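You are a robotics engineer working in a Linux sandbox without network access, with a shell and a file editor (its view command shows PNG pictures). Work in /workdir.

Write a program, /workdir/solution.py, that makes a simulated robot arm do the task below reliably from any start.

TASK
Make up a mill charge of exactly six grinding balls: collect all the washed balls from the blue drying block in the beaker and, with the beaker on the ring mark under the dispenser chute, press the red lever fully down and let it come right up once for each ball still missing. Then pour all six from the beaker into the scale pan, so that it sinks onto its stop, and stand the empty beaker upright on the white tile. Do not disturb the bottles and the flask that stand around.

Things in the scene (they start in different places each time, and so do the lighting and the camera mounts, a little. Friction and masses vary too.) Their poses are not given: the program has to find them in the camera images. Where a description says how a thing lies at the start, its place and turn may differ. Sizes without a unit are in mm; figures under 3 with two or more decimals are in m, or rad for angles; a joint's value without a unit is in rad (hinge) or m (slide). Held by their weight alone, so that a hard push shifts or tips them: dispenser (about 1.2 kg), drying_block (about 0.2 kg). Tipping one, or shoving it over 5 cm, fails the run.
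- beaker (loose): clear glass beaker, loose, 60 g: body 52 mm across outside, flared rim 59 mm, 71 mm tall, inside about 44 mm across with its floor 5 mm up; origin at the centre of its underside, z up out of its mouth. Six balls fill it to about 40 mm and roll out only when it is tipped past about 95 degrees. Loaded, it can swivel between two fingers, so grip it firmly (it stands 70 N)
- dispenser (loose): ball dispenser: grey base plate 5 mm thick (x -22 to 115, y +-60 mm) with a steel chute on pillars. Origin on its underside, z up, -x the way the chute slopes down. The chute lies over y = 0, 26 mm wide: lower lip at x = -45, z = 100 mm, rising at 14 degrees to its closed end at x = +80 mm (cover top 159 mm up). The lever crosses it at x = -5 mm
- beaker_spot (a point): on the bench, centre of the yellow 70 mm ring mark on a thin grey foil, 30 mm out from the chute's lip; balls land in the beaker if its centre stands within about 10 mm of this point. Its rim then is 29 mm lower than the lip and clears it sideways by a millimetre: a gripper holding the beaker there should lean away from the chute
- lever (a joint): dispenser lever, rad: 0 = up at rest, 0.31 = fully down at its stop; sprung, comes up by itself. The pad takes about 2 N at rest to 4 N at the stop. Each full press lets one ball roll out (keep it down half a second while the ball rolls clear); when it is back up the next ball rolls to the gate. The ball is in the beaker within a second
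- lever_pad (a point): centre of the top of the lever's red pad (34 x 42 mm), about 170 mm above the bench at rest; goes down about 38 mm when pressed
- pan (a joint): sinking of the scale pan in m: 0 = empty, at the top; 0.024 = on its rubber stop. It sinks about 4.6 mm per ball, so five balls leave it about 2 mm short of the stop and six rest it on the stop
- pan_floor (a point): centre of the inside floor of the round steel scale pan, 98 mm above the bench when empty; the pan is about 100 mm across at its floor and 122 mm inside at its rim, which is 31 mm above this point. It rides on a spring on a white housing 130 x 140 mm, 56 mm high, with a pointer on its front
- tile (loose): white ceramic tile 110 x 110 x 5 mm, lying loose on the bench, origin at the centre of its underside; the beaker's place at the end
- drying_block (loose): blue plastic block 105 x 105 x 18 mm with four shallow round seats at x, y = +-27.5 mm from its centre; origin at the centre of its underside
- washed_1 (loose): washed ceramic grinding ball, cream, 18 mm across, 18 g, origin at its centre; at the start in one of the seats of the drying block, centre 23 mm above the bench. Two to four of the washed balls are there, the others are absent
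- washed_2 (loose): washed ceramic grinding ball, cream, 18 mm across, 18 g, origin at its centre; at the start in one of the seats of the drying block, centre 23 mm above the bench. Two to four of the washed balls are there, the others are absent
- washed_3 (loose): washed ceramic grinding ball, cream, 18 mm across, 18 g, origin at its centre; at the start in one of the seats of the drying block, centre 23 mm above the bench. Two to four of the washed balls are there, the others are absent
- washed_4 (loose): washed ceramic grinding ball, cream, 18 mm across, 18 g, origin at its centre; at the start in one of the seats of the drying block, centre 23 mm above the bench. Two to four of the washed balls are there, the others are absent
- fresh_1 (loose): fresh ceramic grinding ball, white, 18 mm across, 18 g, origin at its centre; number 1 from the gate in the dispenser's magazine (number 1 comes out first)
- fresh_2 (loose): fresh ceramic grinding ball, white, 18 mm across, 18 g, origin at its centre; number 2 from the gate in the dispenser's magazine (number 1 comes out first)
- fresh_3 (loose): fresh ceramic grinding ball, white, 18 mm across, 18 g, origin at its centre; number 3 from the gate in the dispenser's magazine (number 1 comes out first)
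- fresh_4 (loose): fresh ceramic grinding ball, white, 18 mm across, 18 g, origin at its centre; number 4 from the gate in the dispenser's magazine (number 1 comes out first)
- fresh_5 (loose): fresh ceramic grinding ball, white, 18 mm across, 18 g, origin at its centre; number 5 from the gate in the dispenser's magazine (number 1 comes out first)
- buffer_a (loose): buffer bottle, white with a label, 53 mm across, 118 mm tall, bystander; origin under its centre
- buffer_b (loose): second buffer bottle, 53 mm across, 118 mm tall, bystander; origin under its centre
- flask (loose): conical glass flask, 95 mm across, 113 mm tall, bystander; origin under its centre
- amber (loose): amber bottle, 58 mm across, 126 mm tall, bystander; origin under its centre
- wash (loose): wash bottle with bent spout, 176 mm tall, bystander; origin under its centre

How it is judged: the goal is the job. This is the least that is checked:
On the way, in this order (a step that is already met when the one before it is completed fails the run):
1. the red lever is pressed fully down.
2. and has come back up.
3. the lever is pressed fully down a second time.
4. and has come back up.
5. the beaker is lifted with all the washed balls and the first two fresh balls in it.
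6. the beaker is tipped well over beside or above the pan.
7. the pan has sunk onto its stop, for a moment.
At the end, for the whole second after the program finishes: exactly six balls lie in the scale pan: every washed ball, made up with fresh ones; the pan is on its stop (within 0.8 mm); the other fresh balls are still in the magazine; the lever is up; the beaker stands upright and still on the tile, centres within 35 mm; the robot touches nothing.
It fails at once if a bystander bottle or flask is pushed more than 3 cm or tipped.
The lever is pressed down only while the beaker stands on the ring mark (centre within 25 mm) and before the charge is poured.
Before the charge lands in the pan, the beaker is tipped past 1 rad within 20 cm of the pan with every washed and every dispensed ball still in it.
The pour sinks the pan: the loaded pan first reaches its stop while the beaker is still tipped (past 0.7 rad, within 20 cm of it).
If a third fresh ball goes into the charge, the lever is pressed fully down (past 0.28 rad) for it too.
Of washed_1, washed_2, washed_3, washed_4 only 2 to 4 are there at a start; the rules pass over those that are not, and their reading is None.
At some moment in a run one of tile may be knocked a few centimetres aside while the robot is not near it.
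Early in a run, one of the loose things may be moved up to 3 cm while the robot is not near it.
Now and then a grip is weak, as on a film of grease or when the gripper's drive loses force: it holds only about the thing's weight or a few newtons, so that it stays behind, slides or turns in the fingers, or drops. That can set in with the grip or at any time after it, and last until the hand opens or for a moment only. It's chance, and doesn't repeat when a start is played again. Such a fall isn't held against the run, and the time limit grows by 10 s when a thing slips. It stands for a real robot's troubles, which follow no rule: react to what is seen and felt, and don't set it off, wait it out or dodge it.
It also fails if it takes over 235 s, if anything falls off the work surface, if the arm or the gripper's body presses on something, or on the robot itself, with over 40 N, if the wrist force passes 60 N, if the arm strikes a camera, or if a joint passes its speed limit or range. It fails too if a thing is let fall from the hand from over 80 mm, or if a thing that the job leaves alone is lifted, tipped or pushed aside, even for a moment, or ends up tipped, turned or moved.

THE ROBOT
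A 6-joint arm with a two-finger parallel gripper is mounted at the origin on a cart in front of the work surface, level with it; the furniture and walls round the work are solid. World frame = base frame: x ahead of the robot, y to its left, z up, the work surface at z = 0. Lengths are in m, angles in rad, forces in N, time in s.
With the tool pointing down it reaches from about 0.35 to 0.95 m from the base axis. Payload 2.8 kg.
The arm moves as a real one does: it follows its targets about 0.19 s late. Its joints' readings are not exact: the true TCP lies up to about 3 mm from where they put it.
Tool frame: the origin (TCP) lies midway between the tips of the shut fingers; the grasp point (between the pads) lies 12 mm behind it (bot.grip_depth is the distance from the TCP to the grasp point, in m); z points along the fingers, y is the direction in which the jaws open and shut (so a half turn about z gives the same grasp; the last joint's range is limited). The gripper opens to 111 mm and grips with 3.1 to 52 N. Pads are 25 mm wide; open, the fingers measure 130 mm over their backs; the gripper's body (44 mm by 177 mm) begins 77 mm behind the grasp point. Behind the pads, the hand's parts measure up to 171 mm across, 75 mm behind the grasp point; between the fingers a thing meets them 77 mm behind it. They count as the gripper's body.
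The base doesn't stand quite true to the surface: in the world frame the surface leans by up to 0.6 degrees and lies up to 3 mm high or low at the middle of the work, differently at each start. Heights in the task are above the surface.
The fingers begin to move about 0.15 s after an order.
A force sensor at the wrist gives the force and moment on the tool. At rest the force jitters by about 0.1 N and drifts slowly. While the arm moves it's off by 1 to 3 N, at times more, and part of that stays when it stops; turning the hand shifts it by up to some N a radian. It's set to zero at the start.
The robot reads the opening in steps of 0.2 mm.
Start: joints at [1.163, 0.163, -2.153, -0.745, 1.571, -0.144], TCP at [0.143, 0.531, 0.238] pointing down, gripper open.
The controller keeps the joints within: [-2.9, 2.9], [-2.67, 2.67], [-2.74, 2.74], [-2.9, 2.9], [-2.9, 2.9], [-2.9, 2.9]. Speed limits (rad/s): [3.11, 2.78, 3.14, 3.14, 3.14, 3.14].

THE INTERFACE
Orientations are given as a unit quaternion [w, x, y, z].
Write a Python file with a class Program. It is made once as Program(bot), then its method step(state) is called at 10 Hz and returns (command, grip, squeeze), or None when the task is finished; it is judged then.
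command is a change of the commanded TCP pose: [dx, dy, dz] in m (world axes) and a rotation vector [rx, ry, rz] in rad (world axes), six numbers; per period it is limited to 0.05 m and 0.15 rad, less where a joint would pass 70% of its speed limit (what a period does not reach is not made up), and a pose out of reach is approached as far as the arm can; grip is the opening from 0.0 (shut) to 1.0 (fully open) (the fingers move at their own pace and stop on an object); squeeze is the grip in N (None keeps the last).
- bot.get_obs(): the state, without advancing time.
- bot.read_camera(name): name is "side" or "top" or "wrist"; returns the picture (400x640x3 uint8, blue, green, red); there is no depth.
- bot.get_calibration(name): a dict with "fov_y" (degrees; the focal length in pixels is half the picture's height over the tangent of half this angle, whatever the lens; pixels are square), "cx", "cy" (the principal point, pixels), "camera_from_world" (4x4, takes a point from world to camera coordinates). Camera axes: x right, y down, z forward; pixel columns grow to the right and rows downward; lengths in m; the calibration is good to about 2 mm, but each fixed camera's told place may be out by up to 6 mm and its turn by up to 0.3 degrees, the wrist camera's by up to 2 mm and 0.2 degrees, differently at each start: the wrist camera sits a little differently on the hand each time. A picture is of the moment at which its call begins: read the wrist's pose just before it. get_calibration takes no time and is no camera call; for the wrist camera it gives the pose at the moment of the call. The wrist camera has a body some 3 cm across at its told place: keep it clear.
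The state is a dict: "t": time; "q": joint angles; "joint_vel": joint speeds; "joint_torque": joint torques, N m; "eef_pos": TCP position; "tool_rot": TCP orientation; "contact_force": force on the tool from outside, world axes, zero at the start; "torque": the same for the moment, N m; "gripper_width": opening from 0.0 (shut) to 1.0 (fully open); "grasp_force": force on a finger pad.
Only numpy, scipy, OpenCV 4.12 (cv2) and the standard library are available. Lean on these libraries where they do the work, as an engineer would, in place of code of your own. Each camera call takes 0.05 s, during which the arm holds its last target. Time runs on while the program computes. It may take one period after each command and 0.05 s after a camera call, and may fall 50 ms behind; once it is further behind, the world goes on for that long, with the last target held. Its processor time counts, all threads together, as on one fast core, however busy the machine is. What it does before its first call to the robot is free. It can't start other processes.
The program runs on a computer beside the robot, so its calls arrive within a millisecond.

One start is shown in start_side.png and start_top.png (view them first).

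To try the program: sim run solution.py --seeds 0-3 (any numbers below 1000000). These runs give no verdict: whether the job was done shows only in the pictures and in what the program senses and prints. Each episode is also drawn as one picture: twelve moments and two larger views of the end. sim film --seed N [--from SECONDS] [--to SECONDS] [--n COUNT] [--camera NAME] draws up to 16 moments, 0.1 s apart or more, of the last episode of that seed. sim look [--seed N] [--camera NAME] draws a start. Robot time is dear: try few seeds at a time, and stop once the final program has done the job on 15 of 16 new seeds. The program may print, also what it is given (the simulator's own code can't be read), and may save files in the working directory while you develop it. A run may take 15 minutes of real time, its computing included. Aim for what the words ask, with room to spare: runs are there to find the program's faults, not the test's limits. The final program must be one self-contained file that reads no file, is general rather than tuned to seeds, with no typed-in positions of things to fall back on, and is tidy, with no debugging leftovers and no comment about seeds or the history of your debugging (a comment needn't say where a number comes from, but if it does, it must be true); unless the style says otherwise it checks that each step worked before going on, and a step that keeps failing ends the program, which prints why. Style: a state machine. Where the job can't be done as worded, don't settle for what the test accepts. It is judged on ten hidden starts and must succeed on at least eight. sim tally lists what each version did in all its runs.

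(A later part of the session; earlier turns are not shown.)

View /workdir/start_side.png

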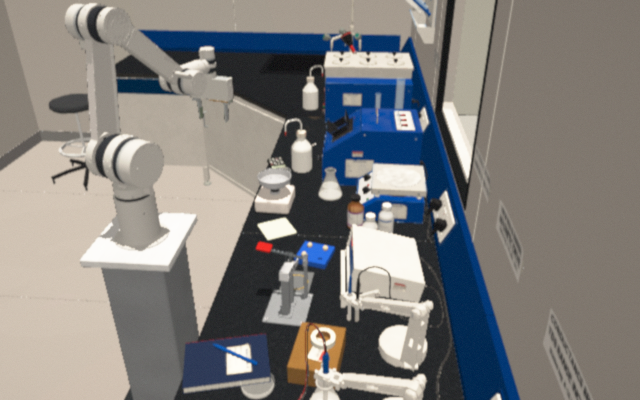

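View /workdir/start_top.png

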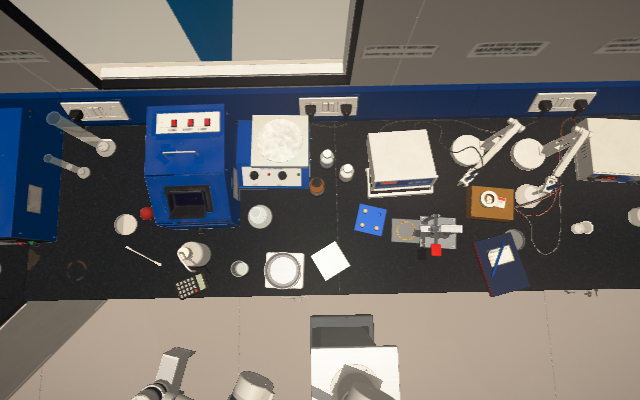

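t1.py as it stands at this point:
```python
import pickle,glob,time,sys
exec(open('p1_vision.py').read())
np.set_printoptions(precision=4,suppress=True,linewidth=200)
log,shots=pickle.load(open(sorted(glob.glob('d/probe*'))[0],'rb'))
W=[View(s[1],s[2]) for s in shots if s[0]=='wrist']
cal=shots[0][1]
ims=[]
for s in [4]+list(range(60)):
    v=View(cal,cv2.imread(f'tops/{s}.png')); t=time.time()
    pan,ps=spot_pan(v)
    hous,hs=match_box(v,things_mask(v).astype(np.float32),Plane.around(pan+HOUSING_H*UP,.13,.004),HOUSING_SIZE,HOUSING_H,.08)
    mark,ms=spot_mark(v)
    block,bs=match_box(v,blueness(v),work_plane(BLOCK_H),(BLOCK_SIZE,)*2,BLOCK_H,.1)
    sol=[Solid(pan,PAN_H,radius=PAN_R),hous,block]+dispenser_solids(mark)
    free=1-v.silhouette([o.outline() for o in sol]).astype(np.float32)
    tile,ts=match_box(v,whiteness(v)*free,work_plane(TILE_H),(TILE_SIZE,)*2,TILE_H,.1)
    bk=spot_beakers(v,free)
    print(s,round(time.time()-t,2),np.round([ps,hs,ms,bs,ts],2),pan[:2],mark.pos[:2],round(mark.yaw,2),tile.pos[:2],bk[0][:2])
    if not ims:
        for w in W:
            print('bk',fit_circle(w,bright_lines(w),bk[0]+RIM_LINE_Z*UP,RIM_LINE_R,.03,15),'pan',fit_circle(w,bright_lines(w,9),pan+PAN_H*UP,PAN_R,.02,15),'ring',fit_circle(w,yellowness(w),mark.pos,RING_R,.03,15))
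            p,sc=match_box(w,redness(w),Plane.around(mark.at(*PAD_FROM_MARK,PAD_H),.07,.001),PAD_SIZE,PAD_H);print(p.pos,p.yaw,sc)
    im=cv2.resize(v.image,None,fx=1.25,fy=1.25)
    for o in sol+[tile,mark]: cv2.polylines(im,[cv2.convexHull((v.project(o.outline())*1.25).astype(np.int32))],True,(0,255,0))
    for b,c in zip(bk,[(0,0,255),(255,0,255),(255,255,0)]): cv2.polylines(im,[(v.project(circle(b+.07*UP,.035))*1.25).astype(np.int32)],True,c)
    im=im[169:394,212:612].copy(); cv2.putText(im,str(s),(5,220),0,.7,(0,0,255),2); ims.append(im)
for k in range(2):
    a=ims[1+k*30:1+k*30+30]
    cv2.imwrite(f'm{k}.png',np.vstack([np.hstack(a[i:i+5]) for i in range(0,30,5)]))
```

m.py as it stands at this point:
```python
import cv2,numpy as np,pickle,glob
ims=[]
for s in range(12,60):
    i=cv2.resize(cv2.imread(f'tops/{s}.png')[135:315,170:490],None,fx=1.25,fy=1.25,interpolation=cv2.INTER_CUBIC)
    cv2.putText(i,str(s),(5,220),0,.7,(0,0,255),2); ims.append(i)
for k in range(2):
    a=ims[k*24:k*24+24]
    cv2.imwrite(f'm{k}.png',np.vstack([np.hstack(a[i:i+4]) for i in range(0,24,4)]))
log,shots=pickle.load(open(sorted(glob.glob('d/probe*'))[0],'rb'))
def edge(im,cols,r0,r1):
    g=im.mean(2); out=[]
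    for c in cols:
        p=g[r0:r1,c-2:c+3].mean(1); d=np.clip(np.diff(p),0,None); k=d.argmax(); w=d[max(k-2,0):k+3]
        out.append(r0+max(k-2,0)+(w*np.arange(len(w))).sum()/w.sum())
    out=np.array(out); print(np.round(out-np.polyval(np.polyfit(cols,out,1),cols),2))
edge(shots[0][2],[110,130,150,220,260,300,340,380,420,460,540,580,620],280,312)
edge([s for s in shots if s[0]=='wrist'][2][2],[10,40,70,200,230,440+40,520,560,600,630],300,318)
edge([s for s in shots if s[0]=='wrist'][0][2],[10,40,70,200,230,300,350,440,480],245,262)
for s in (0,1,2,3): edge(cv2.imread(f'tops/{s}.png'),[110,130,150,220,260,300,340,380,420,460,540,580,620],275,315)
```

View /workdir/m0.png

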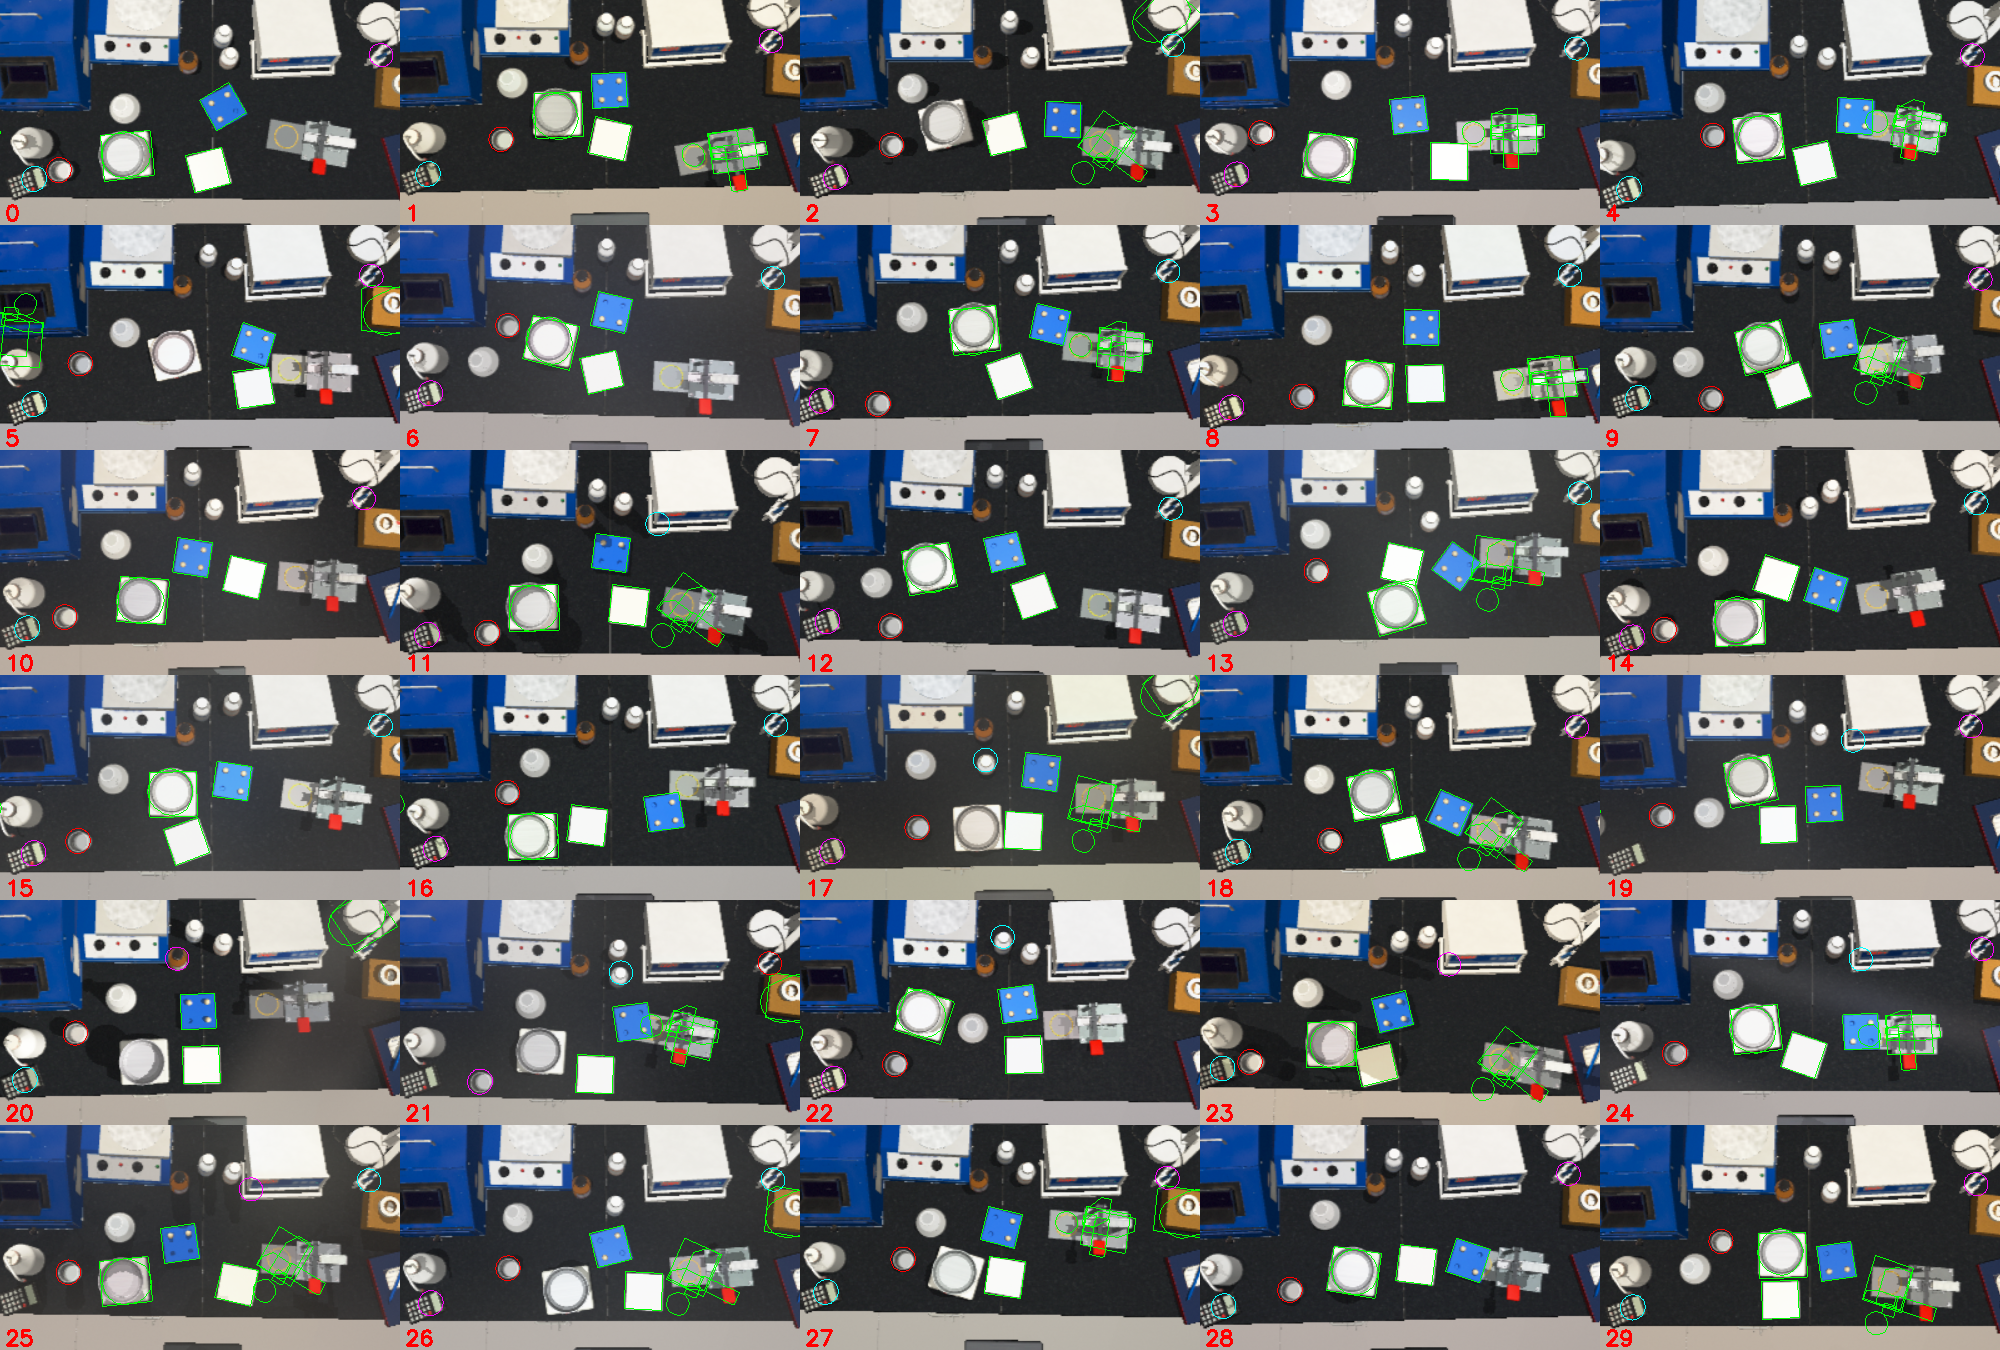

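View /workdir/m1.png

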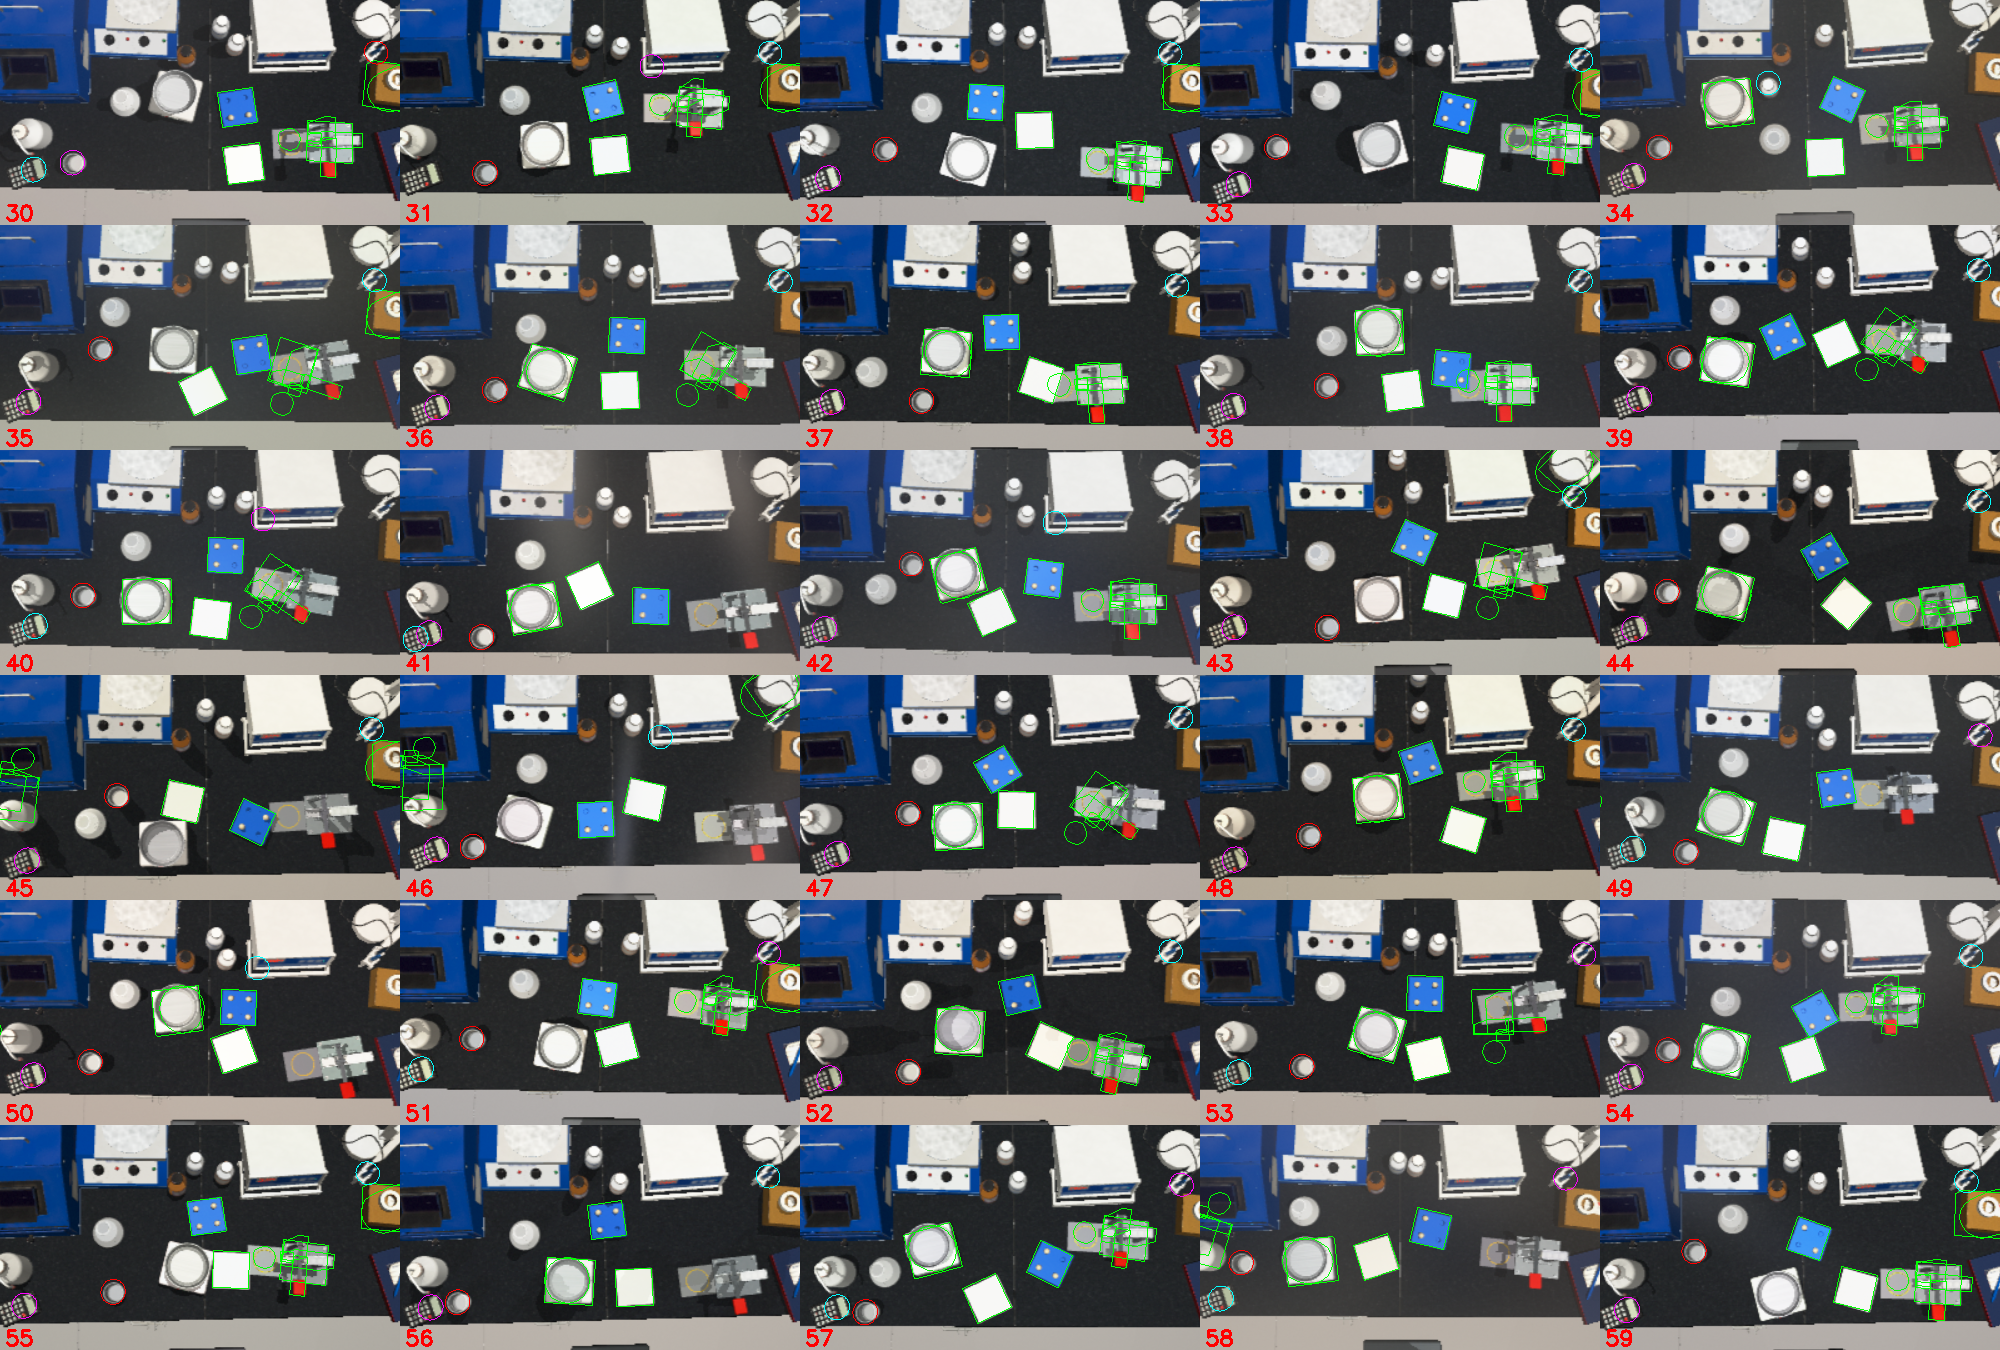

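```bash
cd /workdir; cat > t2.py <<'E'
import pickle,glob,time,sys
exec(open('p1_vision.py').read())
np.set_printoptions(precision=4,suppress=True,linewidth=200)
log,shots=pickle.load(open(sorted(glob.glob('d/probe*'))[0],'rb'))
W=[View(s[1],s[2]) for s in shots if s[0]=='wrist']
T=[View(s[1],s[2]) for s in shots if s[0]=='top']
for t in T: print(spot_beakers(t,np.ones((400,640),np.float32))[:2])
c=np.array([.55,-.22,0])
rows=[]
for z in (0.008,.105,.172):
    pl=Plane.around(c+z*UP,.15,.0006)
    rows.append(np.hstack([pl.draw(w,w.image) for w in (W[3],W[4],W[5])]))
cv2.imwrite('a.png',np.vstack(rows))
for w in W[2:6]:
  for z in (.165,.17,.175,.18):
    pl=Plane.around(np.array([.477,-.22,z]),.05,.0003); m=(pl.draw(w,redness(w))>.5).astype(np.uint8)
    r=cv2.minAreaRect(cv2.findNonZero(m)); print(z,pl.point(*r[0]),np.array(r[1])*.3,r[2])
for s in (0,5,45,46,20): 
    im=cv2.imread(f'tops/{s}.png'); v=View(shots[0][1],im); r=redness(v); n,l,st,ce=cv2.connectedComponentsWithStats((r>.5).astype(np.uint8))
    print([(st[i,4],im[l==i].mean(0)) for i in range(1,n) if st[i,4]>40])
E
python3 t2.py
```

View /workdir/a.png

```text
[array([0.538, 0.322, 0.   ]), array([ 0.75, -0.45,  0.  ])]
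[array([0.538, 0.322, 0.   ]), array([ 0.75, -0.45,  0.  ])]
[array([0.53 , 0.338, 0.   ]), array([ 0.75, -0.45,  0.  ])]
[array([0.53 , 0.338, 0.   ]), array([ 0.75, -0.45,  0.  ])]
[array([0.53 , 0.338, 0.   ]), array([ 0.75, -0.45,  0.  ])]
[array([0.53 , 0.338, 0.   ]), array([ 0.75, -0.45,  0.  ])]
[array([0.53 , 0.338, 0.   ]), array([ 0.75, -0.45,  0.  ])]
[array([0.53 , 0.338, 0.   ]), array([ 0.75, -0.45,  0.  ])]
0.165 [ 0.4744 -0.2247  0.165 ] [39.6 49.8] 90.0
0.17 [ 0.4769 -0.2201  0.17  ] [38.7 48.3] 90.0
0.175 [ 0.4793 -0.2153  0.175 ] [37.5 47.1] 90.0
0.18 [ 0.4818 -0.2106  0.18  ] [36.6 45.9] 90.0
0.165 [ 0.4757 -0.2211  0.165 ] [34.8953 44.1847] 81.20259094238281
0.17 [ 0.4771 -0.2214  0.17  ] [34.2565 43.2953] 81.20259094238281
0.175 [ 0.4784 -0.2219  0.175 ] [33.4195 42.3672] 81.11934661865234
0.18 [ 0.4797 -0.2222  0.18  ] [32.7677 41.4393] 81.02737426757812
0.165 [ 0.4754 -0.2232  0.165 ] [33.3015 46.6841] 88.09085083007812
0.17 [ 0.4768 -0.2195  0.17  ] [32.1 46.2] 90.0
0.175 [ 0.4784 -0.2169  0.175 ] [32.0872 44.1967] 86.98721313476562
0.18 [ 0.4798 -0.2135  0.18  ] [31.1076 43.1796] 87.27368927001953
0.165 [ 0.4781 -0.2255  0.165 ] [37.9932 44.397 ] 86.26860046386719
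0.17 [ 0.4786 -0.2221  0.17  ] [37.1176 43.4236] 86.18592071533203
0.175 [ 0.4791 -0.2186  0.175 ] [36.1996 42.4258] 86.18592071533203
0.18 [ 0.4796 -0.2152  0.18  ] [35.349  41.3762] 86.00909423828125
[(np.int32(143), array([ 37.3427,  42.6713, 140.9301])), (np.int32(110), array([21.6364, 19.9091, 87.8636])), (np.int32(133), array([ 16.594 ,  28.1128, 218.3083]))]
[(np.int32(137), array([ 34.781 ,  39.9708, 145.3139])), (np.int32(135), array([ 22.163 ,  35.2   , 221.1185]))]
[(np.int32(135), array([ 33.    ,  38.8074, 131.7111])), (np.int32(106), array([18.7358, 18.217 , 82.3962])), (np.int32(138), array([ 12.7246,  24.5652, 207.1884]))]
[(np.int32(143), array([ 34.042 ,  39.7063, 144.4476])), (np.int32(127), array([ 67.4409,  72.3465, 224.2205]))]
[(np.int32(141), array([ 42.1418,  48.1915, 159.9291])), (np.int32(113), array([ 51.7434,  57.6814, 202.2389]))]
```

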